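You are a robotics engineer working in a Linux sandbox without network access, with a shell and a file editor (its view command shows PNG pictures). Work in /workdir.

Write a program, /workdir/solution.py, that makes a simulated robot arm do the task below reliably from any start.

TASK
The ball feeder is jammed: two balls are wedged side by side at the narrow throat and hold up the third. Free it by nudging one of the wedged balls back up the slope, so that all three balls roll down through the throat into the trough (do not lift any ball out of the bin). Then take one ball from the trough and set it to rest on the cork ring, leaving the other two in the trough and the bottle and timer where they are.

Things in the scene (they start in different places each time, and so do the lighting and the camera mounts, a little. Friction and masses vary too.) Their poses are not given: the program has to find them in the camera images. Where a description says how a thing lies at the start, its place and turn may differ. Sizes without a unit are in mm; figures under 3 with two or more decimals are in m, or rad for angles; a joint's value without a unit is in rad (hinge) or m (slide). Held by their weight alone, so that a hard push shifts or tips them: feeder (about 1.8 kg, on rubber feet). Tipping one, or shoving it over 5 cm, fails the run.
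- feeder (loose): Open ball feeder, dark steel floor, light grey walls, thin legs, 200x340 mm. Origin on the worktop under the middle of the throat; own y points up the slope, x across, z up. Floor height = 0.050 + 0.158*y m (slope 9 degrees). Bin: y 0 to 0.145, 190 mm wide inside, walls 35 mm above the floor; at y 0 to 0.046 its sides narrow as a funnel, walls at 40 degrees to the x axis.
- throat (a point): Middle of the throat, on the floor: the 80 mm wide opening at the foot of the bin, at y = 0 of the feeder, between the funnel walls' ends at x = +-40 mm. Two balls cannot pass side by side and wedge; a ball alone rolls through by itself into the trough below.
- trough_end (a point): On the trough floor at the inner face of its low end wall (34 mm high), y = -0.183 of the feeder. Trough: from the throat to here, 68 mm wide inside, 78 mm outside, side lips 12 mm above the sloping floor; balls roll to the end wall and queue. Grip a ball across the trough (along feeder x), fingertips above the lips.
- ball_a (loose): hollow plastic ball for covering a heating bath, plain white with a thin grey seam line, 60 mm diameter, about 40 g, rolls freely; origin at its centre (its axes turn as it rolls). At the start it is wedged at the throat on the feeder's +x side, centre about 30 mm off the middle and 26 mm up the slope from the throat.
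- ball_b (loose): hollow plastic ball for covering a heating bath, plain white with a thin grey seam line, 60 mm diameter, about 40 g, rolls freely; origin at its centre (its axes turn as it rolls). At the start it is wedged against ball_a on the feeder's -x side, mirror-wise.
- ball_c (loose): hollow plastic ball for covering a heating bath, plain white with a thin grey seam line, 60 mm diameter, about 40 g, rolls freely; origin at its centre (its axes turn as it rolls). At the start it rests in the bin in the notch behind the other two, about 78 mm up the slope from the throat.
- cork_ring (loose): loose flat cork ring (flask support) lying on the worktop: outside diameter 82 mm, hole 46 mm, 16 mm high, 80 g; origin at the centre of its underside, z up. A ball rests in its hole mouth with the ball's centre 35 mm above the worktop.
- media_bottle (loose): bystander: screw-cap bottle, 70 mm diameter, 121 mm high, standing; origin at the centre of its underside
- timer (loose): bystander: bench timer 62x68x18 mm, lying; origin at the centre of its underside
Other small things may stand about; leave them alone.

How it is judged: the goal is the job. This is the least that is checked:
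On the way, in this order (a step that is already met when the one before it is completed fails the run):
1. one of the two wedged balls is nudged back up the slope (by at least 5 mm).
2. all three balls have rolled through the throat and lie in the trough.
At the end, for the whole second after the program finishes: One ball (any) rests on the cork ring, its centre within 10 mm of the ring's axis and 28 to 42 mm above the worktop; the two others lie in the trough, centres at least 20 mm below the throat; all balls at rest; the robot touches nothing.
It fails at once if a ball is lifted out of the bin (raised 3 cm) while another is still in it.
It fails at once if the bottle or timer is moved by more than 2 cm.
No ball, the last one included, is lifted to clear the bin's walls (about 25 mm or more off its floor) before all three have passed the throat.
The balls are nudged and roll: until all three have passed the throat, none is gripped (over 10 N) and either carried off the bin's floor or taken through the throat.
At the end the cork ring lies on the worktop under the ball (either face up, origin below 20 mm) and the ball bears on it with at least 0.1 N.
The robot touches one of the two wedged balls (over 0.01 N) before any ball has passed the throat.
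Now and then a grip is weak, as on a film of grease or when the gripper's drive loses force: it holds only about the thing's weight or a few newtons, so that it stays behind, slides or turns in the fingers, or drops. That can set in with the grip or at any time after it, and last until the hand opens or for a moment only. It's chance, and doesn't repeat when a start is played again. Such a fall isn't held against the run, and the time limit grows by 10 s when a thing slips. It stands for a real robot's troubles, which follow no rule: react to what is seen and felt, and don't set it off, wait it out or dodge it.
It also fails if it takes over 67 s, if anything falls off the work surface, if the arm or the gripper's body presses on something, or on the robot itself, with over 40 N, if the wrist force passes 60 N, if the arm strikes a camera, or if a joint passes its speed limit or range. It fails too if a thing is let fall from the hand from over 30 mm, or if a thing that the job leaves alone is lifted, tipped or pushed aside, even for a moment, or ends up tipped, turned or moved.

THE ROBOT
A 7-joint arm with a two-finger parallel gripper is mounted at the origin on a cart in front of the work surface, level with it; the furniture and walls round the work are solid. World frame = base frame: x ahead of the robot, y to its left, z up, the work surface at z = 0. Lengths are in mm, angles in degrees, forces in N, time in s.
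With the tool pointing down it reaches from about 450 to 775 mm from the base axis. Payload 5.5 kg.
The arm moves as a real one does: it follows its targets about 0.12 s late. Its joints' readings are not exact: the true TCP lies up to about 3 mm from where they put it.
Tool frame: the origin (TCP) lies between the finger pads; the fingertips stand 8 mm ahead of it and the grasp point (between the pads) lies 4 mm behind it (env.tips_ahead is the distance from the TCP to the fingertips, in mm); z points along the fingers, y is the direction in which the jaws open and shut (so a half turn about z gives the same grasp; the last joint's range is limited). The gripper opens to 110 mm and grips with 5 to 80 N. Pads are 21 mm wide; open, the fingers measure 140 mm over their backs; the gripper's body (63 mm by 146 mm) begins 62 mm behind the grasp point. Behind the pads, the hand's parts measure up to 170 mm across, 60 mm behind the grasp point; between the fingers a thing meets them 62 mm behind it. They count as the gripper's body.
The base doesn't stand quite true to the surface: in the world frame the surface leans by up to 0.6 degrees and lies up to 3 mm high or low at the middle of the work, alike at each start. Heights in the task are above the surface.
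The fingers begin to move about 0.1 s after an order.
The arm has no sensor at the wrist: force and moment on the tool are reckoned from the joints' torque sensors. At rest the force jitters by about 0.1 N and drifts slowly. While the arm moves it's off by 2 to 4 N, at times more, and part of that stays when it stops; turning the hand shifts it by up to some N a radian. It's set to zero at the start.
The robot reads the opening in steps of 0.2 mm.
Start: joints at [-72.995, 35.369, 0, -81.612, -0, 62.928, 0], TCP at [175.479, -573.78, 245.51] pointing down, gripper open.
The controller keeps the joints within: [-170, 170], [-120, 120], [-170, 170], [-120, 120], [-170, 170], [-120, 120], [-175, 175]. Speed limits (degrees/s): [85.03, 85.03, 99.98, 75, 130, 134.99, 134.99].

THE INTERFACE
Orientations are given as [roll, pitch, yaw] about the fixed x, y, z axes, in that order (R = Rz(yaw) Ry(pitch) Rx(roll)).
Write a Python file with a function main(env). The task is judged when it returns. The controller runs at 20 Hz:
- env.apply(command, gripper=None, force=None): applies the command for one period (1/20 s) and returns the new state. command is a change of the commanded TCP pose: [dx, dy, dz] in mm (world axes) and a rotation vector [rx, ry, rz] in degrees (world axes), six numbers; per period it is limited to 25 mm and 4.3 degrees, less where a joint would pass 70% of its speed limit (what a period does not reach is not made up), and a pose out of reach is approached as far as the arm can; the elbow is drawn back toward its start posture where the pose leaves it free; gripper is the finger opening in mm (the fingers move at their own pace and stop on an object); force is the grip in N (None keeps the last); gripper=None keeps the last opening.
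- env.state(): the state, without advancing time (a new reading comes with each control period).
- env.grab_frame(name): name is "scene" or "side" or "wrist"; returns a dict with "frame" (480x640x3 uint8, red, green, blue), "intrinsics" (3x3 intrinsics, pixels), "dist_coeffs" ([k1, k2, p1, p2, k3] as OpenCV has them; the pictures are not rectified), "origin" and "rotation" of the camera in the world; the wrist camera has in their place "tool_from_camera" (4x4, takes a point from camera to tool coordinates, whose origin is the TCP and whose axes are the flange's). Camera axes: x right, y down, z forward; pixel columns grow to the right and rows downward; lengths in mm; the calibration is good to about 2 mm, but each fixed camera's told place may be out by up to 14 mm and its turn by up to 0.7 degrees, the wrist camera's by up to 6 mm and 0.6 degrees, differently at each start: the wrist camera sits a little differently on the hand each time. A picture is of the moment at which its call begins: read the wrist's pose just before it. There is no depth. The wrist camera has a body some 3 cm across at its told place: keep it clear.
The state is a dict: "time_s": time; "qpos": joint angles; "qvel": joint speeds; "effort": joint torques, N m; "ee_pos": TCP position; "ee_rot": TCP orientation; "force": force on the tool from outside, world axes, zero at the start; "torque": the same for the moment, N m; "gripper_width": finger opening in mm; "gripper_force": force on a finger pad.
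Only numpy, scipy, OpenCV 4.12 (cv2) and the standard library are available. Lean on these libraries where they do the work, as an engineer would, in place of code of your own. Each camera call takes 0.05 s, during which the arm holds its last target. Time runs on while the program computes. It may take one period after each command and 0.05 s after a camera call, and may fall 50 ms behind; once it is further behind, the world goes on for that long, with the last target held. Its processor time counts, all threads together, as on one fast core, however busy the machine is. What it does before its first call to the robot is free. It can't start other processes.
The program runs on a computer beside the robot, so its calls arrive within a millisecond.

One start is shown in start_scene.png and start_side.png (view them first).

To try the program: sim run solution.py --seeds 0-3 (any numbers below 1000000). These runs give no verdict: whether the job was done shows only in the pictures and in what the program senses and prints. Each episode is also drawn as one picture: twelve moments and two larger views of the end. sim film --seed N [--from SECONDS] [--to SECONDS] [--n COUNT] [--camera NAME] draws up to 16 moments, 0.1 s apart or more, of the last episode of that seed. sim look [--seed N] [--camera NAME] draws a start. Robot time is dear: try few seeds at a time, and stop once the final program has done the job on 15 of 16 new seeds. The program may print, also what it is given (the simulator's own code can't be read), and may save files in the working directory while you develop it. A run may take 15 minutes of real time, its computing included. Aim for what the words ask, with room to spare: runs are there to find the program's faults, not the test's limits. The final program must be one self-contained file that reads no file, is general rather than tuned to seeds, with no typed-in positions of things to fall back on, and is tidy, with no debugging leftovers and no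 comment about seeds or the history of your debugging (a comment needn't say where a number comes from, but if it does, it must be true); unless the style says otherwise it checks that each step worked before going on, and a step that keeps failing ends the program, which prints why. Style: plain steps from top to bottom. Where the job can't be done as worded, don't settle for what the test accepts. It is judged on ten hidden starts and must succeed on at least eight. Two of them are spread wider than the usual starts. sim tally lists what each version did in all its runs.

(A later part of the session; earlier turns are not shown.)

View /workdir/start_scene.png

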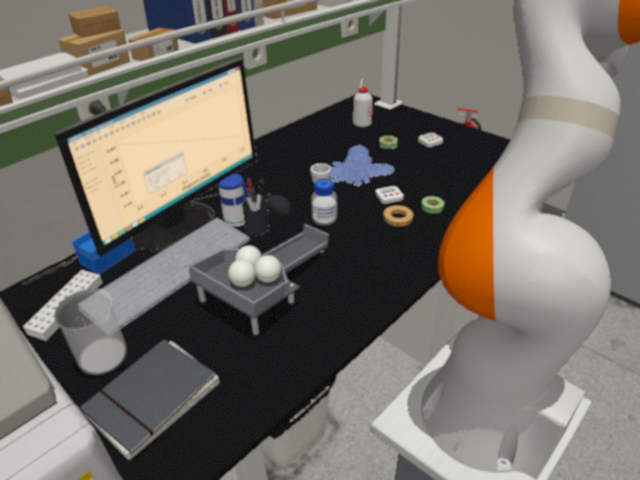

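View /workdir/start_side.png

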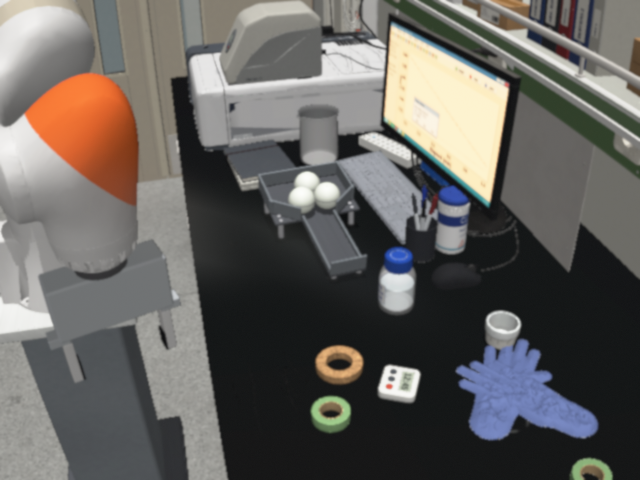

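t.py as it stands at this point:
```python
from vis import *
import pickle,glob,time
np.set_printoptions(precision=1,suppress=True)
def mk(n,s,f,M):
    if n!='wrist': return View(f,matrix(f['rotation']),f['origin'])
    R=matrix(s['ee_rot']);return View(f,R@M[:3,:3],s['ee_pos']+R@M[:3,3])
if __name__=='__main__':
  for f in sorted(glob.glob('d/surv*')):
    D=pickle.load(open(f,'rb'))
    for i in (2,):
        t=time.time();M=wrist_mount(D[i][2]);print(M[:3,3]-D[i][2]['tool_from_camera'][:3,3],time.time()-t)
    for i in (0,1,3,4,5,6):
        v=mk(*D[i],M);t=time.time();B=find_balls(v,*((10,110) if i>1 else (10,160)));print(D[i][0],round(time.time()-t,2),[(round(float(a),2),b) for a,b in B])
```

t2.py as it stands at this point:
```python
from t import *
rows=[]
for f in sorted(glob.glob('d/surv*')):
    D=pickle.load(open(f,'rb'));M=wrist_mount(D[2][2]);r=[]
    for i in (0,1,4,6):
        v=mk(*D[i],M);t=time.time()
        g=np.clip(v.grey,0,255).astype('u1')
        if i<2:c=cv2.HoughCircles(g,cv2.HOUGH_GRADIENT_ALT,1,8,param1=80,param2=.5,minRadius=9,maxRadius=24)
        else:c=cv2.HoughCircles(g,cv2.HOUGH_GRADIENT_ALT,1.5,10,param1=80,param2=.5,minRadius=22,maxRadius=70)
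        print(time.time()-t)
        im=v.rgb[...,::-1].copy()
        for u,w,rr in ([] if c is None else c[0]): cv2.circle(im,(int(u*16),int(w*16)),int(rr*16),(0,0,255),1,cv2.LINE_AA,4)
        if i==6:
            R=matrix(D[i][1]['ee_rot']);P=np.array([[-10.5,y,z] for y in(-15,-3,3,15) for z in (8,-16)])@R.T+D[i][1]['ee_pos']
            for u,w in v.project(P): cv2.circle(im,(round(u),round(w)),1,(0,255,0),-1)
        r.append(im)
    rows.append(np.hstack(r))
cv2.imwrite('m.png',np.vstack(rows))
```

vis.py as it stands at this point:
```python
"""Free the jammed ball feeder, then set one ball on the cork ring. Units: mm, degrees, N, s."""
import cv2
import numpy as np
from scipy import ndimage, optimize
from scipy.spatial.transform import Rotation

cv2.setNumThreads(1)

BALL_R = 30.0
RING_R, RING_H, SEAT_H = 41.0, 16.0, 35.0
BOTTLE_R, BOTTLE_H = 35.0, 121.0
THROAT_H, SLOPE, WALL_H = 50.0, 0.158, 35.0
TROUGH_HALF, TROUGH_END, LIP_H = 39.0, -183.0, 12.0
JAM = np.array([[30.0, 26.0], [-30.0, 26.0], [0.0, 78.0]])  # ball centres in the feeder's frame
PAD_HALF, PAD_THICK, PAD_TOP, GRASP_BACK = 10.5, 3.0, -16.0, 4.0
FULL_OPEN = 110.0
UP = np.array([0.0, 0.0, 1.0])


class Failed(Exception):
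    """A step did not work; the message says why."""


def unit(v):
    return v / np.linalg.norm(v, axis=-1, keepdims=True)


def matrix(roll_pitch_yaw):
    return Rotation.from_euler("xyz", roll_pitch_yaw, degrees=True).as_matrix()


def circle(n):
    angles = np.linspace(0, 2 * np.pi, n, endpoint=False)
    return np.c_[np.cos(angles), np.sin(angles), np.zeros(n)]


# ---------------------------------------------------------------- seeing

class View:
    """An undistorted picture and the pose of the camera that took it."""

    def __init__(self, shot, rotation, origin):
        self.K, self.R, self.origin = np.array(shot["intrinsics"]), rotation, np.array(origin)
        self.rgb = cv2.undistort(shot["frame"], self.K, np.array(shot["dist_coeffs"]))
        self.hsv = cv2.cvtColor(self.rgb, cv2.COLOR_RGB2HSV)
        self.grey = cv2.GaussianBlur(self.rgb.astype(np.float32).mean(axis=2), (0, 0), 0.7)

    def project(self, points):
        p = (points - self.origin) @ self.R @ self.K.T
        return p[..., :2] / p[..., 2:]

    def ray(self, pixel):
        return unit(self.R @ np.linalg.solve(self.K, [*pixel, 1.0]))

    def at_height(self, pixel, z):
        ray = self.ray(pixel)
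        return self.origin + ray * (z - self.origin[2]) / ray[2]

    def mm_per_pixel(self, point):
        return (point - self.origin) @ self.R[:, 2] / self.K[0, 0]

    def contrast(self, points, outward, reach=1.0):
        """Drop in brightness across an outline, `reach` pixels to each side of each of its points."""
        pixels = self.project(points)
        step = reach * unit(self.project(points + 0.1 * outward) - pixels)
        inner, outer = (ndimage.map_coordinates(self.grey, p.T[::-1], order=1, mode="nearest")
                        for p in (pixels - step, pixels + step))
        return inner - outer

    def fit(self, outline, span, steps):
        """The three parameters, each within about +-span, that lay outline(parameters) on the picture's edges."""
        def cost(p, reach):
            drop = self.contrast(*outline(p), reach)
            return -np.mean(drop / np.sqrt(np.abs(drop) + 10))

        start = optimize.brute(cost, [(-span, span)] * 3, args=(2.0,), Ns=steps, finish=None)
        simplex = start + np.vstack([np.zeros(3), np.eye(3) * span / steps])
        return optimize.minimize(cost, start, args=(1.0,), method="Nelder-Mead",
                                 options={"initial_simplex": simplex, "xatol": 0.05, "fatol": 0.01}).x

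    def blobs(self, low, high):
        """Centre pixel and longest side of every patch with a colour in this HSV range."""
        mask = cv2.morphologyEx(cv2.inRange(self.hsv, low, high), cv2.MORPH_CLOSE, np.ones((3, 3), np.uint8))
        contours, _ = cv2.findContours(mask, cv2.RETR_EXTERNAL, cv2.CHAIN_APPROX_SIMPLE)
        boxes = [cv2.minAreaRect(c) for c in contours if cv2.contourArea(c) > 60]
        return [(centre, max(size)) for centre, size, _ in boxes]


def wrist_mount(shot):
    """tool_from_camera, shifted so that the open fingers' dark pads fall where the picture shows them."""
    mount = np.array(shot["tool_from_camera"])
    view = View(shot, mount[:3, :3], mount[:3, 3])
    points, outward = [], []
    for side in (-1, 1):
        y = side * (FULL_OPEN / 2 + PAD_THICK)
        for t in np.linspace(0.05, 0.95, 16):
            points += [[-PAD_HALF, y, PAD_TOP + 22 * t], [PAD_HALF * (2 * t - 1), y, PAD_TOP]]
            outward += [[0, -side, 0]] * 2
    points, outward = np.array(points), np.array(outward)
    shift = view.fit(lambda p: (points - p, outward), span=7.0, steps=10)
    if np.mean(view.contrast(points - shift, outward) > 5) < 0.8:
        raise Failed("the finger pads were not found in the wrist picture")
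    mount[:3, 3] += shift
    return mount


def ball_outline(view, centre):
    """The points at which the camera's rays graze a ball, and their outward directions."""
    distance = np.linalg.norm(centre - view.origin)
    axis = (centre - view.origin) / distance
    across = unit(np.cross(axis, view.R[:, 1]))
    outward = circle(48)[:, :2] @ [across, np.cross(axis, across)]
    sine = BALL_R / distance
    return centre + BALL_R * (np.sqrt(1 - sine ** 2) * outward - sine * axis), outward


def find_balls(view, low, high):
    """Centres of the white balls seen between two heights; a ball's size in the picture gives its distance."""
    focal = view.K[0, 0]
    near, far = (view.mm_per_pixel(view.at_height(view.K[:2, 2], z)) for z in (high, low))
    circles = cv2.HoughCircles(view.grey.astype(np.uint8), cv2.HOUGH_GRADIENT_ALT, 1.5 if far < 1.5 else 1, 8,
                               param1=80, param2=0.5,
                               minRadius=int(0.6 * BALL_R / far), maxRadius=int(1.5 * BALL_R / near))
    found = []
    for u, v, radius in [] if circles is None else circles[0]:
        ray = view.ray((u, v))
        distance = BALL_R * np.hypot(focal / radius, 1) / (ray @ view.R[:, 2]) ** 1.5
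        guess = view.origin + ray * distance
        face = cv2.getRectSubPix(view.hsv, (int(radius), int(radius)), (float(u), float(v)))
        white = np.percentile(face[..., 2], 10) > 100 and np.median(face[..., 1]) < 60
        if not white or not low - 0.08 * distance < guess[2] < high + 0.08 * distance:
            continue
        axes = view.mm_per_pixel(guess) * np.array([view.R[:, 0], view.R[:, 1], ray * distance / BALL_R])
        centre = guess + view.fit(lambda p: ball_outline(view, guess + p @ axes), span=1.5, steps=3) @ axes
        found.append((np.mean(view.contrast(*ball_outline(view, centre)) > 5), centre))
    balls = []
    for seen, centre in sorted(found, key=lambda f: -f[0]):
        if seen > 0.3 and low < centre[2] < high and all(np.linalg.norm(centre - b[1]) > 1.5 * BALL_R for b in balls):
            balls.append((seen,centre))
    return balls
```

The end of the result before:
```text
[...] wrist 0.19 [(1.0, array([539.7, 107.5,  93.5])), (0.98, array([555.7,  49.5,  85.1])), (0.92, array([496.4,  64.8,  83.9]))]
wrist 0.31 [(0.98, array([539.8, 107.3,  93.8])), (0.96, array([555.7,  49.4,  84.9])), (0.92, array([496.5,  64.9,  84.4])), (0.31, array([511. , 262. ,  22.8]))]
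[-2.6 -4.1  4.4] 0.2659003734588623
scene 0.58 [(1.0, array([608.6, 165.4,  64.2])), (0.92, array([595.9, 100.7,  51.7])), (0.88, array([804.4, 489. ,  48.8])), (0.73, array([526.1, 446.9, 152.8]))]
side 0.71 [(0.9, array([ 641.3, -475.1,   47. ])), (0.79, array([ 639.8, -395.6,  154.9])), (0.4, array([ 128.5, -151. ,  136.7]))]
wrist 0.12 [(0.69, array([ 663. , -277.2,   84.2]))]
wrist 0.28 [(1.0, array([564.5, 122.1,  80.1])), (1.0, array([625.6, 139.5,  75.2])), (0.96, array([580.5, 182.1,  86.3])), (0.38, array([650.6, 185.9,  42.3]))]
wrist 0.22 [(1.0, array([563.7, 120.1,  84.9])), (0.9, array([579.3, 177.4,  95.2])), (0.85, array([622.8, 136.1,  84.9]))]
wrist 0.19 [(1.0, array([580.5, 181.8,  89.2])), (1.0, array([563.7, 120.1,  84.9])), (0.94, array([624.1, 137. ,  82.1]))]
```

```bash
cd /workdir; cat > t2.py <<'E'
from t import *
rows=[]
for f in sorted(glob.glob('d/surv*')):
    D=pickle.load(open(f,'rb'));M=wrist_mount(D[2][2]);r=[]
    for i in (5,):
        v=mk(*D[i],M);B=[b for s,b in find_balls(v,10,110)][:3]
        u0=(v.project(np.mean(B,0))-110).astype(int)
        im=cv2.resize(v.rgb[u0[1]:u0[1]+220,u0[0]:u0[0]+220,::-1],None,fx=4,fy=4,interpolation=cv2.INTER_CUBIC)
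        for b in B:
            for u,w in (v.project(ball_outline(v,b)[0])-u0+.5)*4: cv2.circle(im,(int(u),int(w)),1,(0,0,255),-1)
        rows.append(im)
cv2.imwrite('m.png',np.hstack(rows))
E
python3 t2.py
```

View /workdir/m.png

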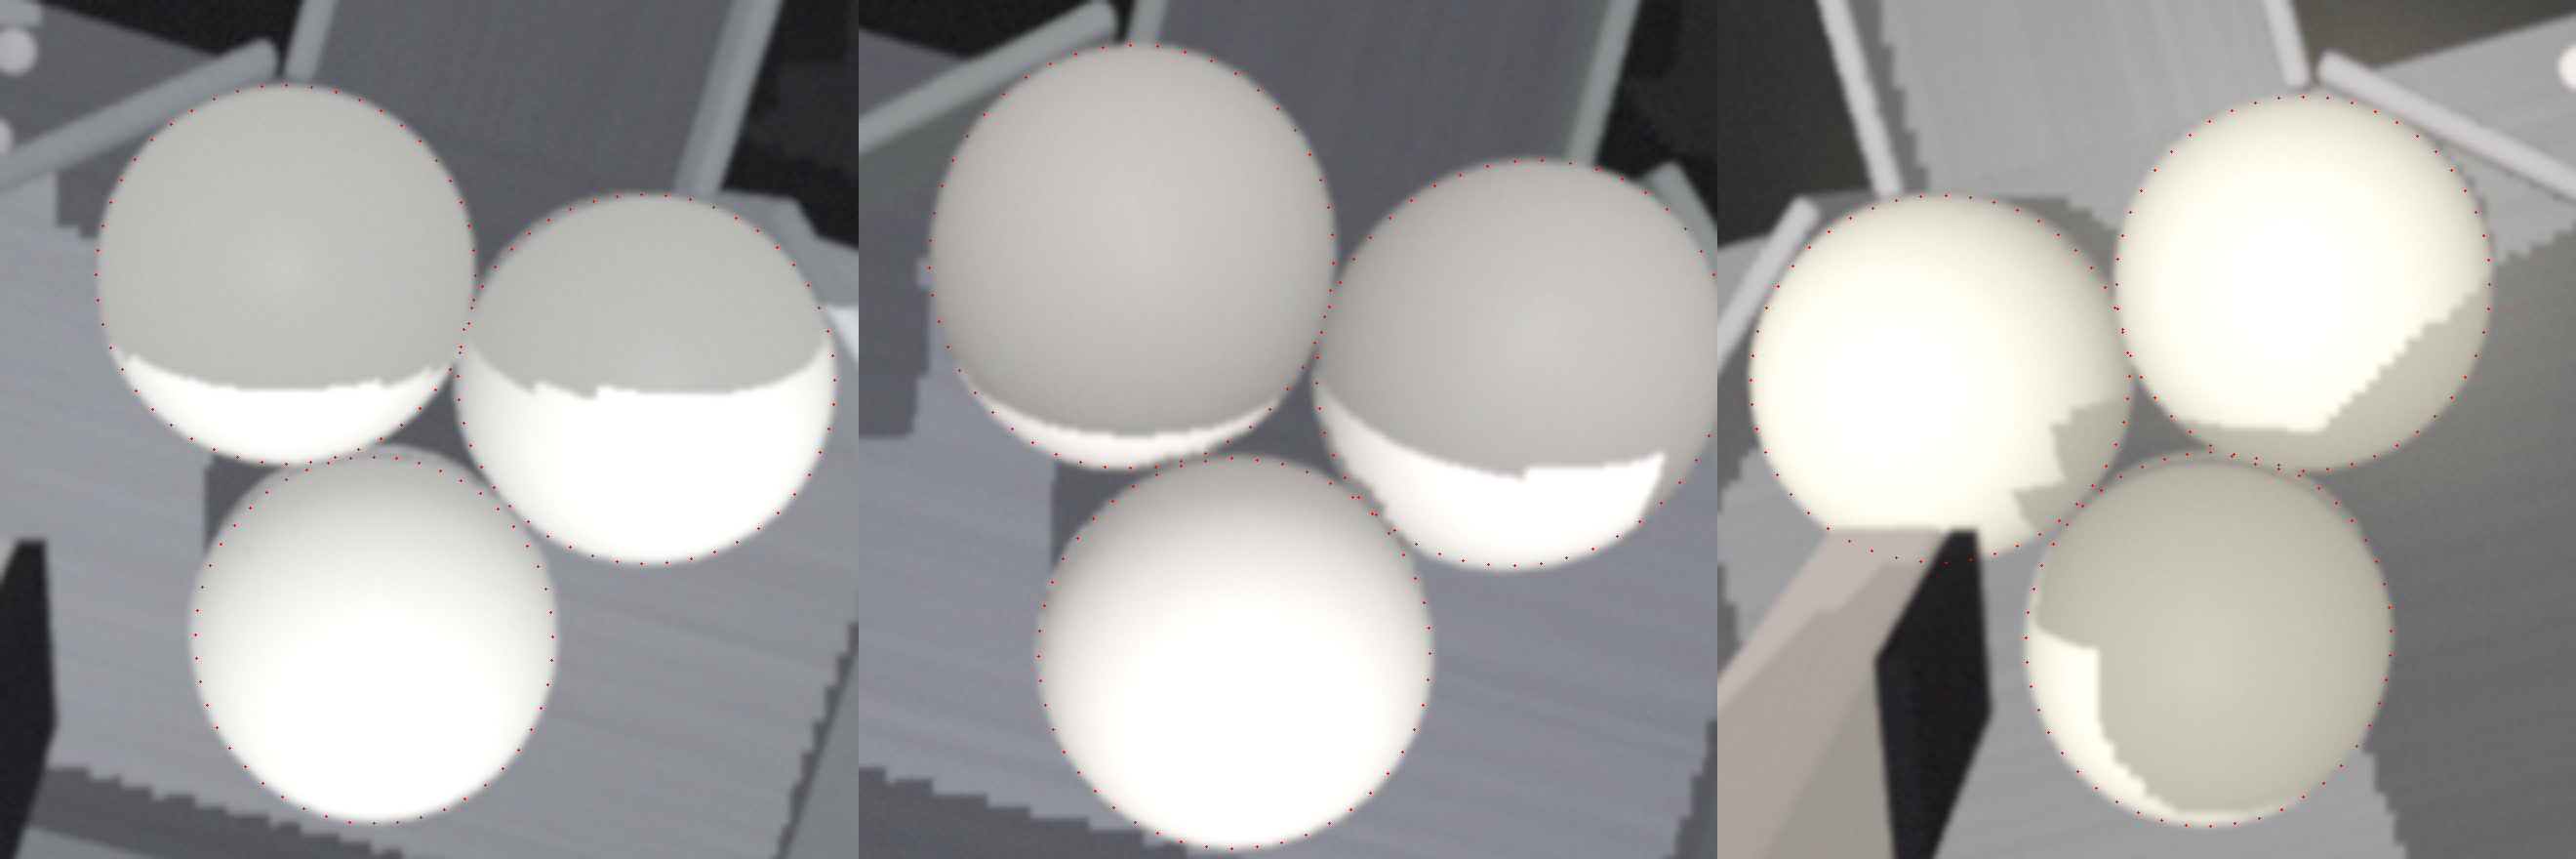

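```bash
cd /workdir; cat > t3.py <<'E'
from t import *
import vis
base=View.contrast
def c_sharp(self,points,outward,reach=1.0):
    return 2*base(self,points,outward,reach)-base(self,points,outward,2*reach)*0.9
def c_asym(self,points,outward,reach=1.0):
    pixels = self.project(points)
    step = reach * unit(self.project(points + 0.1 * outward) - pixels)
    a,b,c=(ndimage.map_coordinates(self.grey, (pixels+k*step).T[::-1], order=1, mode="nearest") for k in (-3,-1,1))
    return b-c-0.6*np.clip(a-b,0,None)
for name in ('base','log','sharp','asym'):
  print(name)
  for f in sorted(glob.glob('d/surv*')):
    D=pickle.load(open(f,'rb'));View.contrast=base;M=wrist_mount(D[2][2]);V=[];BB=[]
    for i in (4,5,6):
        v=mk(*D[i],M)
        View.contrast={'sharp':c_sharp,'asym':c_asym}.get(name,base)
        B=[b for s,b in find_balls(v,60,110)][:3]
        if name=='log':
            v.grey=150*np.log(v.grey+20)
            B2=[]
            for g in B:
                ray=g-v.origin;axes = v.mm_per_pixel(g) * np.array([v.R[:, 0], v.R[:, 1], ray / BALL_R])
                B2.append(g+v.fit(lambda p: ball_outline(v, g + p @ axes), 1, 3) @ axes)
            B=B2
        if len(B)<3: print('miss');continue
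        B=np.array(sorted(B,key=lambda b:b[0]))
        z0=np.array([84.5,92.7,84.5]);Q=np.array([v.origin+(b-v.origin)*(z-v.origin[2])/(b[2]-v.origin[2]) for b,z in zip(B,z0)])
        d=np.linalg.norm(Q-np.roll(Q,1,0),axis=1)
        print('  size dz',B[:,2]-z0,'spacing',d,'spacing dz %.1f'%((v.origin[2]-87)*(1-60/d.mean())),Q[:,:2].ravel())
E
python3 t3.py
```

```text
base
  size dz [-4.1 -6.8 -1.8] spacing [60.5 61.5 61.4] spacing dz 6.8 [517.4 135.9 561.4 178.  575.5 118.8]
  size dz [ 1.6 -1.8  2.7] spacing [61.  61.9 62.5] spacing dz 6.7 [515.5 135.3 559.7 178.  574.  117.7]
  size dz [-0.6  1.3  2.7] spacing [60.9 61.9 61.2] spacing dz 5.0 [515.5 134.8 560.3 176.8 574.  117.7]
  size dz [-8.8 -4.7 -4. ] spacing [61.  61.  61.1] spacing dz 6.2 [496.4  65.9 539.5 108.4 555.3  50. ]
  size dz [-0.6  0.8  0.6] spacing [61.  61.3 60.9] spacing dz 4.1 [496.6  64.8 539.6 107.7 555.7  49.5]
  size dz [-0.1  1.1  0.4] spacing [61.1 61.2 60.9] spacing dz 4.1 [496.5  64.8 539.6 107.6 555.7  49.4]
  size dz [-4.4 -6.4 -9.3] spacing [61.5 61.  61.7] spacing dz 8.5 [564.5 121.  580.2 179.4 624.  136.7]
  size dz [0.4 2.5 0.4] spacing [61.3 61.3 61.4] spacing dz 4.9 [563.7 120.2 579.5 178.8 622.9 136.2]
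  size dz [ 0.4 -3.5 -2.4] spacing [61.8 62.4 62. ] spacing dz 7.7 [563.7 120.2 580.2 179.8 623.4 136.2]
log
  size dz [ 0.1 -3.2  2.1] spacing [60.1 61.2 61.5] spacing dz 5.6 [517.7 135.8 561.4 177.8 575.2 118.5]
  size dz [2.6 3.3 3.4] spacing [60.9 61.4 61.3] spacing dz 4.5 [515.6 135.3 560.  176.8 574.  117.7]
  size dz [0.1 1.8 3.2] spacing [60.8 61.9 61.2] spacing dz 4.8 [515.6 134.7 560.3 176.7 573.9 117.7]
  size dz [-7.  -2.5 -1.8] spacing [60.9 61.2 61.1] spacing dz 6.5 [496.4  65.8 539.5 108.5 555.3  50. ]
  size dz [0.4 1.7 1.5] spacing [61.  61.3 61. ] spacing dz 4.2 [496.6  64.7 539.6 107.7 555.7  49.4]
  size dz [0.8 1.8 1. ] spacing [61.  61.3 60.9] spacing dz 4.1 [496.6  64.8 539.7 107.6 555.6  49.4]
  size dz [-3.4 -4.5 -7.6] spacing [61.4 61.1 61.7] spacing dz 8.5 [564.5 121.  580.1 179.5 623.9 136.7]
  size dz [1.1 3.2 1.1] spacing [61.2 61.2 61.3] spacing dz 4.7 [563.7 120.2 579.5 178.8 622.9 136.2]
  size dz [ 1.1 -2.9  0.6] spacing [61.3 62.4 61.7] spacing dz 6.7 [563.7 120.2 580.2 179.8 623.  136.1]
sharp
  size dz [0.3 0.6 2.4] spacing [60.1 60.9 60.9] spacing dz 3.9 [517.7 135.7 561.5 177.2 575.3 118.5]
  size dz [2.5 3.4 3. ] spacing [60.8 61.2 61.1] spacing dz 3.9 [515.7 135.2 560.  176.7 573.9 117.7]
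  size dz [2.6 2.7 3.1] spacing [60.7 61.3 61. ] spacing dz 3.8 [515.8 135.1 560.2 176.6 573.9 117.7]
  size dz [-3.5 -2.1 -1.6] spacing [60.7 60.9 60.9] spacing dz 5.1 [496.7  65.5 539.5 108.1 555.4  49.9]
miss
  size dz [0.9 1.6 1.1] spacing [60.9 61.  60.8] spacing dz 3.4 [496.7  64.9 539.6 107.5 555.6  49.4]
  size dz [-2.  -3.6 -3.9] spacing [61.2 60.8 61.1] spacing dz 6.3 [564.5 120.9 580.3 179.1 623.6 136.7]
  size dz [ 1.5  3.4 14.9] spacing [64.5 61.1 64.3] spacing dz 12.0 [563.7 120.2 579.5 178.6 626.4 135.3]
  size dz [ 1.4 -3.1 15. ] spacing [64.5 62.4 64.7] spacing dz 13.9 [563.8 120.1 580.1 179.8 626.4 135.3]
asym
  size dz [-7.3 -8.5 -3.8] spacing [60.6 61.4 61.7] spacing dz 7.5 [517.5 135.7 561.5 177.7 575.5 118.2]
  size dz [-0.6 -0.   1.2] spacing [61.1 61.5 61.6] spacing dz 5.2 [515.5 135.3 559.9 177.  574.  117.6]
  size dz [-0.2 -0.7  1.3] spacing [61.1 61.5 61.5] spacing dz 5.1 [515.6 135.3 560.1 177.  574.  117.6]
  size dz [-12.2  -7.4  -8.4] spacing [60.7 60.9 60.9] spacing dz 5.3 [496.7  65.7 539.5 108.3 555.4  50. ]
  size dz [ 6.4 -0.5 -0.8] spacing [59.2 64.4 61. ] spacing dz 5.8 [497.4  59.7 539.6 107.6 555.7  49.4]
  size dz [-1.2 -0.  -0.9] spacing [61.  61.1 60.9] spacing dz 3.8 [496.6  64.9 539.7 107.5 555.7  49.4]
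  size dz [ -9.2  -9.5 -13.4] spacing [61.4 61.1 61.5] spacing dz 8.0 [564.3 120.9 580.2 179.4 623.7 136.7]
  size dz [-1.1 -4.1 14.2] spacing [64.7 62.5 65.1] spacing dz 14.6 [563.6 120.1 579.8 180.  626.5 135.4]
  size dz [-1.  -5.2  7.2] spacing [64.9 62.6 66. ] spacing dz 15.9 [563.6 120.1 580.2 179.9 627.  134.1]
```

```bash
cd /workdir; python3 - <<'E'
s=open('vis.py').read()
s=s.replace('''        def cost(p, reach):
            drop = self.contrast(*outline(p), reach)
            return -np.mean(drop / np.sqrt(np.abs(drop) + 10))

        start = optimize.brute(cost, [(-span, span)] * 3, args=(2.0,), Ns=steps, finish=None)
        simplex = start + np.vstack([np.zeros(3), np.eye(3) * span / steps])
        return optimize.minimize(cost, start, args=(1.0,), method="Nelder-Mead",
                                 options={"initial_simplex": simplex, "xatol": 0.05, "fatol": 0.01}).x
''','''        def cost(p, sharp):
            edge = outline(p)
            drop = self.contrast(*edge, 2.0)
            if sharp:  # keeps a step in brightness and discounts smooth shading
                drop = 2 * self.contrast(*edge, 1.0) - 0.9 * drop
            return -np.mean(drop / np.sqrt(np.abs(drop) + 10))

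        best = optimize.brute(cost, [(-span, span)] * 3, args=(False,), Ns=steps, finish=None)
        for sharp, size in ((False, span / steps), (True, 0.4)):
            options = {"initial_simplex": best + size * np.eye(4, 3), "xatol": 0.08, "fatol": 0.02}
            best = optimize.minimize(cost, best, args=(sharp,), method="Nelder-Mead", options=options).x
        return best
''')
s=s.replace('''if seen > 0.3 and low < centre[2] < high and all(np.linalg.norm(centre - b[1]) > 1.5 * BALL_R for b in balls):
            balls.append((seen,centre))''','''if seen > 0.75 and low < centre[2] < high and all(np.linalg.norm(centre - b) > 1.5 * BALL_R for b in balls):
            balls.append(centre)''')
s=s.replace('import cv2\n','import itertools\n\nimport cv2\n')
s+='''

def rough_balls(views, z):
    """Places where the fixed cameras see something like a ball at height z, with the view that shows each."""
    return [(view.at_height(view.project(ball), z), view)
            for view in views for ball in find_balls(view, z - 90, z + 70)]


def rough_rings(views):
    """Cork-coloured patches of the ring's size on the worktop, the best match first."""
    found = []
    for view in views:
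        for pixel, length in view.blobs(*CORK):
            place = view.at_height(pixel, RING_H / 2)
            misfit = abs(length * view.mm_per_pixel(place) / (2 * RING_R) - 1)
            if misfit < 0.3 and within_reach(place):
                found.append((misfit, place))
    return [place for _, place in sorted(found, key=lambda f: f[0])]


def rough_bottles(views):
    """Every place where a blue patch could be the bottle's cap."""
    found = []
    for view in views:
        for pixel, length in view.blobs(*CAP):
            place = view.at_height(pixel, BOTTLE_H - 12)
            if 35 < length * view.mm_per_pixel(place) < 80 and within_reach(place):
                found.append(place)
    return found


def measure_ring(view, near):
    """Centre of the ring's underside, from a wrist picture taken above it; None if it is not there."""
    rim = circle(72)
    for pixel, length in view.blobs(*CORK):
        top = view.at_height(pixel, RING_H)
        if np.linalg.norm((top - near)[:2]) < 60 and abs(length * view.mm_per_pixel(top) / (2 * RING_R) - 1) < 0.2:
            axes = np.array([[1, 0, 0], [0, 1, 0], (top - view.origin) / RING_R])
            top = top + view.fit(lambda p: (top + p @ axes + RING_R * rim, rim), span=3.0, steps=5) @ axes
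            if np.mean(view.contrast(top + RING_R * rim, rim) > 5) > 0.6:
                return top - RING_H * UP
    return None


class Feeder:
    """The feeder's pose. Its places are given as x, y and height above the sloping floor."""

    def __init__(self, x, y, z, yaw):
        self.origin, self.yaw, self.R = np.array([x, y, z]), yaw, matrix([0, 0, yaw])

    def world(self, x, y, height):
        return self.origin + self.R @ [x, y, THROAT_H + SLOPE * y + height]

    def local(self, point):
        x, y, z = (point - self.origin) @ self.R
        return np.array([x, y, z - THROAT_H - SLOPE * y])

    def balls(self, view):
        """x and y of the balls that lie on the feeder's floor, the lowest first."""
        eye, found = self.local(view.origin), []
        for ball in map(self.local, find_balls(view, 30, 125)):
            x, y, _ = eye + (ball - eye) * (BALL_H - eye[2]) / (ball[2] - eye[2])
            if abs(ball[2] - BALL_H) < 18 and TROUGH_END < y < BIN_END and abs(x) < (BIN_HALF if y > 0 else 20):
                found.append((x, y))
        return sorted(found, key=lambda ball: ball[1])


def measure_feeder(view):
    """The feeder's pose from its three jammed balls; the trough tells which two are at the throat."""
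    sides = [(side, y) for side in (-1, 1) for y in np.linspace(-100, -25, 12)]
    best, best_score = None, 0.6
    for balls in map(np.array, itertools.permutations(find_balls(view, 60, 120), 3)):
        def misfit(pose):
            feeder = Feeder(*pose)
            return (view.project(np.array([feeder.world(x, y, BALL_H) for x, y in JAM])) - view.project(balls)).ravel()

        across = balls[0] - balls[1]
        if np.cross(across, balls[2] - balls[1])[2] < 0:
            continue
        fit = optimize.least_squares(misfit, [*balls[0, :2], 0, np.degrees(np.arctan2(across[1], across[0]))])
        feeder = Feeder(*fit.x)
        lips = np.array([feeder.world(side * TROUGH_HALF, y, LIP_H / 2) for side, y in sides])
        outward = np.array([side * feeder.R[:, 0] for side, _ in sides])
        score = np.mean(view.contrast(lips, outward, 7 / view.mm_per_pixel(lips[0])) > 15)
        print('  feeder',fit.x,'res',np.abs(fit.fun).max(),'score',score,'size z',balls[:,2]) #DBG
        if np.abs(fit.fun).max() * view.mm_per_pixel(balls[0]) < 4 and score > best_score:
            best, best_score = feeder, score
    return best


# ---------------------------------------------------------------- moving

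def within_reach(point):
    return point[0] > 0 and 380 < np.hypot(*point[:2]) < 830


class Robot:
    """The arm, always pointing down, with its gripper and cameras."""

    def __init__(self, env):
        self.env = env
        self.mount = wrist_mount(env.grab_frame("wrist"))

    @property
    def position(self):
        return np.array(self.env.state()["ee_pos"])

    @property
    def yaw(self):
        return self.env.state()["ee_rot"][2]

    def wait(self, seconds):
        for _ in range(round(seconds / PERIOD)):
            self.env.apply(np.zeros(6))

    def settle(self):
        self.wait(0.15)
        for _ in range(20):
            if np.abs(self.env.apply(np.zeros(6))["qvel"]).max() < 0.4:
                break

    def fingers(self, opening, force=None):
        """Order an opening and wait until the fingers stand still."""
        widths = [self.env.apply(np.zeros(6), gripper=opening, force=force)["gripper_width"]]
        while len(widths) < 60 and (len(widths) < 6 or abs(widths[-1] - widths[-3]) > 0.3):
            widths.append(self.env.apply(np.zeros(6))["gripper_width"])
        return widths[-1]

    def nearest_yaw(self, yaw, place):
        """Of yaw and its half turn, the one nearer the present yaw that the last joint allows at this place."""
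        centred = 180 + np.degrees(np.arctan2(place[1], place[0]))
        allowed = [y for y in (yaw - centred) % 180 + centred - np.array([0, 180]) if abs(y - centred) < 155]
        return min(allowed, key=lambda y: abs(y - self.yaw % 360))

    def move(self, goal, yaw=None, speed=300.0, gripper=None, stop=None):
        """Move in a straight line. Returns False if stop(state) cut the move short."""
        state = self.env.state()
        turn = 0.0 if yaw is None else yaw - self.yaw % 360
        shift = goal - state["ee_pos"]
        level = Rotation.from_matrix(matrix([180, 0, self.yaw]) @ matrix(state["ee_rot"]).T).as_rotvec(degrees=True)
        command = np.r_[shift, level + turn * UP]
        cruise = round(max(np.linalg.norm(shift) / speed, abs(turn) / 55) / PERIOD)
        shares = np.convolve(np.ones(max(cruise, 1)), np.hanning(9))[1:-1]
        for share in shares / shares.sum():
            state = self.env.apply(command * share, gripper=gripper)
            if stop and stop(state):
                return False
        self.settle()
        return True

    def feel(self, goal, speed, limit):
        """Move until the force on the hand has changed by `limit`. Returns False if that ended the move."""
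        before = np.array(self.env.state()["force"])
        log=[] #DBG
        def pressed(state):
            log.append(np.linalg.norm(state["force"] - before)) #DBG
            return np.linalg.norm(state["force"] - before) > limit
        start = self.position
        free = self.move(goal, speed=speed, stop=pressed)
        if not free:  # take back the lag, so that the arm presses no further
            self.env.apply(np.r_[unit(start - goal) * speed * LAG, 0, 0, 0])
            self.settle()
        print('  feel',free,np.array(log[::2]),self.position-goal) #DBG
        return free

    def view(self, name="wrist"):
        state = self.env.state()
        shot = self.env.grab_frame(name)
        SHOTS.append((name,state,shot)) #DBG
        if name != "wrist":
            return View(shot, matrix(shot["rotation"]), shot["origin"])
        tool = matrix(state["ee_rot"])
        return View(shot, tool @ self.mount[:3, :3], state["ee_pos"] + tool @ self.mount[:3, 3])

    def look_at(self, place, height, yaw=None, gripper=FULL_OPEN):
        """Put the wrist camera straight above a place, with the TCP at this height, and take a picture."""
        camera = matrix([180, 0, self.yaw if yaw is None else yaw]) @ self.mount[:3, 3]
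        self.move(np.r_[place[:2] - camera[:2], height], yaw, gripper=gripper)
        return self.view()


# ---------------------------------------------------------------- the steps

def locate_ring(robot, views):
    for place in rough_rings(views)[:3]:
        ring = measure_ring(robot.look_at(place, SAFE_Z), place)
        print('ring',place,ring) #DBG
        if ring is not None:
            return ring
    raise Failed("the cork ring was not found")


def locate_feeder(robot, views):
    places = np.array([place for place, _ in rough_balls(views, THROAT_H + 37) if within_reach(place)])
    print('rough',places) #DBG
    for _ in range(3):
        if not len(places):
            break
        close = np.linalg.norm(places[:, None] - places, axis=2) < 100
        group = close[close.sum(axis=1).argmax()]
        feeder = measure_feeder(robot.look_at(places[group].mean(axis=0) , 280))
        if feeder:
            yaw = robot.nearest_yaw(feeder.yaw + 90, feeder.origin)
            feeder = measure_feeder(robot.look_at(feeder.world(0, 10, 0), 190, yaw))
        if feeder:
            return feeder
        places = places[~group]
    raise Failed("the feeder with its three jammed balls was not found")


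def nudge(robot, feeder, ball):
    """Push a wedged ball up the slope with the shut fingers, hold it there while the others roll by, let it go."""
    x, y = ball
    side = np.sign(x)
    tips = WALL_H + 5 + robot.env.tips_ahead
    start = feeder.world(x + 8 * side, y - BALL_R - PAD_HALF - 6, tips)
    end = feeder.world(x + 14 * side, y + 2, tips)
    robot.move(start + 35 * UP, gripper=0.0)
    robot.fingers(0.0)
    if robot.feel(start, speed=50, limit=10):
        robot.feel(end, speed=35, limit=14)
        robot.view() #DBG
        robot.wait(1.2)
        robot.view() #DBG
    robot.move(robot.position + 45 * UP, speed=120)


def look_into_feeder(robot, feeder):
    """The balls in the feeder, once they have stopped rolling."""
    balls = feeder.balls(robot.look_at(feeder.world(0, -45, 0), 230))
    for _ in range(6):
        robot.wait(0.2)
        before, balls = balls, feeder.balls(robot.view())
        print('balls',robot.env.state()['time_s'],np.array(balls).ravel()) #DBG
        if len(before) == len(balls) and np.allclose(before, balls, atol=2):
            break
    return balls


def clear_jam(robot, feeder):
    balls = JAM
    for _ in range(4):
        in_bin = [ball for ball in balls if ball[1] > -20]
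        if in_bin:
            nudge(robot, feeder, max(in_bin[:2], key=lambda ball: ball[1]))
        balls = look_into_feeder(robot, feeder)
        if len(balls) == 3 and balls[-1][1] < -20:
            return balls
    raise Failed("the three balls did not all roll into the trough")


def main(env):
    np.set_printoptions(precision=1,suppress=True,linewidth=200) #DBG
    try:
        robot = Robot(env)
        views = [robot.view("scene"), robot.view("side")]
        bottles = rough_bottles(views)
        print('mount',robot.mount[:3,3],'bottles',bottles,env.state()['time_s']) #DBG
        ring = locate_ring(robot, views)
        feeder = locate_feeder(robot, views)
        print(env.state()['time_s']) #DBG
        # touch test
        robot.move(feeder.world(70,25,90),gripper=0);robot.fingers(0)
        robot.move(feeder.world(76,28,54),speed=100)
        robot.feel(feeder.world(76,28,35),5,4);print('wall touch',feeder.local(robot.position)-[0,0,8])
        robot.move(robot.position+45*UP)
        balls = clear_jam(robot, feeder)
        robot.move(ring+[0,0,200],gripper=0);robot.move(ring+[0,0,35]+[30,0,0])
        robot.feel(ring+[30,0,15],5,4);print('ring touch',robot.position-ring-[0,0,8])
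        robot.move(robot.position+45*UP)
    except Failed as reason:
        print("Stopped:", reason)
    import pickle,time;pickle.dump(SHOTS,open('d/run_%d_%d.pk'%(time.time(),SHOTS[0][2]['origin'][0]*100),'wb')) #DBG
SHOTS=[] #DBG
'''
s=s.replace('''UP = np''','''BALL_H = BALL_R * np.hypot(1, SLOPE)  # a ball's centre above the sloping floor
BIN_HALF, BIN_END = 95.0, 145.0
CORK = ((8, 65, 70), (24, 190, 255))  # HSV ranges
CAP = ((100, 140, 60), (122, 255, 255))
PERIOD, LAG = 0.05, 0.12
SAFE_Z = 170.0  # a TCP height that clears the bottle and the feeder
UP = np''')
open('vis.py','w').write(s)
E
cat > t2.py <<'E'
from t import *
for f in sorted(glob.glob('d/surv*')):
    D=pickle.load(open(f,'rb'));M=wrist_mount(D[2][2]);V=[mk(*d,M) for d in D]
    print(rough_rings(V[:2]),'\n',rough_bottles(V[:2]),'\n',[p for p,_ in rough_balls(V[:2],87)])
    print(measure_ring(V[3],rough_rings(V[:2])[0]))
    for i in (4,5): measure_feeder(V[i])
E
python3 t2.py
```

```text
[array([ 483.2, -285. ,    8. ]), array([ 472.7, -286.7,    8. ])] 
 [array([ 671.3, -299.6,  109. ]), array([ 684.6, -307.5,  109. ]), array([ 793.9, -165.6,  109. ])] 
 [array([502.4, 127.7,  87. ]), array([762.6, -48.4,  87. ]), array([ 577.6, -359.4,   87. ]), array([ 780.7, -205.6,   87. ]), array([564.7, 116.6,  87. ]), array([ 755.3, -488.7,   87. ]), array([507. , 135.5,  87. ])]
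[ 494.2 -285.2    1.3]
  feeder [539.1 101.8   1.4 -16.7] res 0.059909866586735916 score 1.0 size z [87.  84.9 93.7]
  feeder [ 522.5  170.9   15.7 -137.1] res 1.668271404437803 score 0.25 size z [84.9 93.7 87. ]
  feeder [593.9 152.6   8.9 105.2] res 2.0059938687030012 score 0.16666666666666666 size z [93.7 87.  84.9]
  feeder [537.8 100.2   4.9 -16.5] res 0.43180809304249124 score 1.0 size z [87.6 86.9 91.1]
  feeder [592.6 152.3   9.  105.8] res 4.705277553635767 score 0.16666666666666666 size z [91.1 87.6 86.9]
  feeder [ 521.1  170.1   15.  -136.9] res 3.758054465378166 score 0.16666666666666666 size z [86.9 91.1 87.6]
[array([ 597. , -263.4,    8. ]), array([ 627.7, -272.5,    8. ])] 
 [array([ 653.7, -382.8,  109. ]), array([ 690.4, -405.2,  109. ])] 
 [array([744.3, -13.7,  87. ]), array([483.8,  84.6,  87. ]), array([532.9, 122.8,  87. ]), array([ 782.2, -464.4,   87. ]), array([ 808.6, -173.7,   87. ]), array([ 542.5, -575.4,   87. ]), array([565.8,  76.7,  87. ]), array([506.2,  91.8,  87. ])]
[ 614.9 -294.8    1.1]
  feeder [519.7  32.3   2.7 -14.9] res 0.1810254771891664 score 1.0 size z [83.5 80.9 91.3]
  feeder [572.8  86.4   3.6 106.3] res 1.146750665882621 score 0.25 size z [91.3 83.5 80.9]
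  feeder [ 500.6  103.9   10.3 -134.6] res 0.6403939272801153 score 0.25 size z [80.9 91.3 83.5]
  feeder [519.9  31.9   2.  -14.8] res 0.4103347104493196 score 0.75 size z [85.3 85.4 94.4]
  feeder [572.8  86.5  -0.  106.3] res 2.1578514932367057 score 0.2916666666666667 size z [94.4 85.3 85.4]
  feeder [ 500.2  104.2    5.7 -134. ] res 0.6291926350534709 score 0.25 size z [85.4 94.4 85.3]
[array([ 335. , -290.9,    8. ]), array([ 333.4, -269.2,    8. ])] 
 [array([ 679.8, -256.9,  109. ]), array([ 683.8, -289.3,  109. ]), array([ 804. , -178.2,  109. ])] 
 [array([586.8, 178. ,  87. ]), array([760.9, -24.1,  87. ]), array([564. , 123.7,  87. ]), array([759.1, 494.5,  87. ]), array([818.5, 364.5,  87. ]), array([ 622. , -516.6,   87. ])]
None
  feeder [ 546.9  154.9   11.  -107. ] res 1.6996584014654559 score 0.125 size z [82.8 89.5 80.5]
  feeder [600.4 102.4   4.1  15.1] res 0.3277346768047096 score 1.0 size z [80.5 82.8 89.5]
  feeder [618.6 170.6  19.  135.3] res 1.246936925442924 score 0.25 size z [89.5 80.5 82.8]
  feeder [ 545.9  155.6    8.4 -107.7] res 4.719252555787648 score 0.08333333333333333 size z [86.  90.7 86.8]
  feeder [617.7 170.6  15.6 135.1] res 3.4612255171659285 score 0.16666666666666666 size z [90.7 86.8 86. ]
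  feeder [599.3 101.5   5.   14.9] res 0.3215732243427851 score 1.0 size z [86.8 86.  90.7]
```

```bash
cd /workdir; sim run vis.py --seeds 0-2
```

```text
seed 0: ran (26.55 s, 0.7 s of it while the program computed)
  peaks (forces smoothed over 0.04 s; joint_speed as a share of its limit): {'wrist_N': 5.52, 'joint_speed': 0.56}
  printed:
    mount [ -73.4   26.8 -125.6] bottles [array([ 671.3, -299.6,  109. ]), array([ 684.6, -307.5,  109. ]), array([ 793.9, -165.6,  109. ])] 0.15
    ring [ 483.2 -285.     8. ] [ 492.5 -285.6   -0.8]
    rough [[ 502.3  127.7   87. ]
     [ 577.9 -359.8   87. ]
     [ 564.7  116.8   87. ]
     [ 506.9  135.5   87. ]
     [ 555.2  197.6   87. ]]
      feeder [ 520.9  174.8   -0.3 -137.2] res 0.8990422623172094 score 0.3333333333333333 size z [86.7 95.2 85.7]
      feeder [592.9 152.6   2.7 102.9] res 0.21621387820124482 score 0.25 size z [95.2 85.7 86.7]
      feeder [537.9 101.1   1.1 -16.8] res 0.2638593174277162 score 0.7083333333333334 size z [85.7 86.7 95.2]
      feeder [592.3 152.    5.9 103.9] res 1.9459980060103987 score 0.16666666666666666 size z [95.  87.3 87. ]
      feeder [537.4 100.1   2.7 -16.7] res 0.2762972833400852 score 1.0 size z [87.3 87.  95. ]
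      feeder [ 520.1  173.6    6.  -137.3] res 1.9358353500770988 score 0.25 size z [87.  95.  87.3]
    8.625
      feel False [0.3 0.2 0.5 0.5 0.9 1.  0.7 0.6 0.3 0.7 0.8 1.  1.6 1.3 1.5 1.9 5. ] [ 0.1 -0.  12.2]
    wall touch [76.1 28.  39.2]
      feel True [0.3 0.4 1.1 1.4 0.9 1.1 1.7 1.6 0.6 1. ] [-0. -0.  0.]
      feel True [0.2 0.3 0.8 2.  2.  2.6 1.1 1.4 2.6 2.7 3.6 3.7 3.2 1.7 2.  1.3 1.8] [-0. -0. -0.]
    balls 21.625 [  -9.8 -101.    -3.3  -42.6]
    balls 22.625 [  -9.9 -101.1   10.9  -45.7]
    balls 23.6 [  -9.9 -101.2   10.8  -45.7]
    balls 24.45 [ 10.8 -45.7]
    balls 24.75 [  -9.9 -101.2   10.8  -45.7]
    balls 25.0 [ 10.8 -45.7]
    balls 25.25 [ 10.8 -45.7]
    Stopped: the three balls did not all roll into the trough
seed 1: ran (4.35 s)
  peaks (forces smoothed over 0.04 s; joint_speed as a share of its limit): {'wrist_N': 2.89, 'joint_speed': 0.59}
  printed:
    mount [ -72.5   20.9 -126. ] bottles [array([ 679.8, -256.9,  109. ]), array([ 683.8, -289.3,  109. ]), array([ 804. , -178.2,  109. ])] 0.15
    ring [ 335.  -290.9    8. ] None
    ring [ 334.3 -268.4    8. ] None
    Stopped: the cork ring was not found
seed 2: ran (12.48 s, 0.33 s of it while the program computed)
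  peaks (forces smoothed over 0.04 s; joint_speed as a share of its limit): {'wrist_N': 2.99, 'joint_speed': 0.7}
  printed:
    mount [ -74.9   25.7 -127.5] bottles [array([ 653.7, -382.8,  109. ]), array([ 690.4, -405.2,  109. ])] 0.15
    ring [ 597.  -263.4    8. ] [ 615.7 -294.7   -1.3]
    rough [[ 484.4   84.5   87. ]
     [ 532.8  122.7   87. ]
     [ 808.5 -173.6   87. ]
     [ 542.5 -575.3   87. ]
     [ 565.8   76.5   87. ]
     [ 506.2   92.    87. ]
     [ 682.3 -421.2   87. ]]
      feeder [572.8  84.3  -0.8 104.7] res 0.1586085039572822 score 0.2916666666666667 size z [93.4 84.  84.3]
      feeder [ 499.6  103.8   -3.4 -134.7] res 0.9447036631273704 score 0.2916666666666667 size z [84.3 93.4 84. ]
      feeder [519.4  31.1   0.3 -14.8] res 0.21371397299458295 score 0.5833333333333334 size z [84.  84.3 93.4]
    Stopped: the feeder with its three jammed balls was not found
seed 0 drawn, picture: /workdir/pics/film_7_0.png
seed 1 drawn, picture: /workdir/pics/film_7_1.png
seed 2 drawn, picture: /workdir/pics/film_7_2.png
3 run
```

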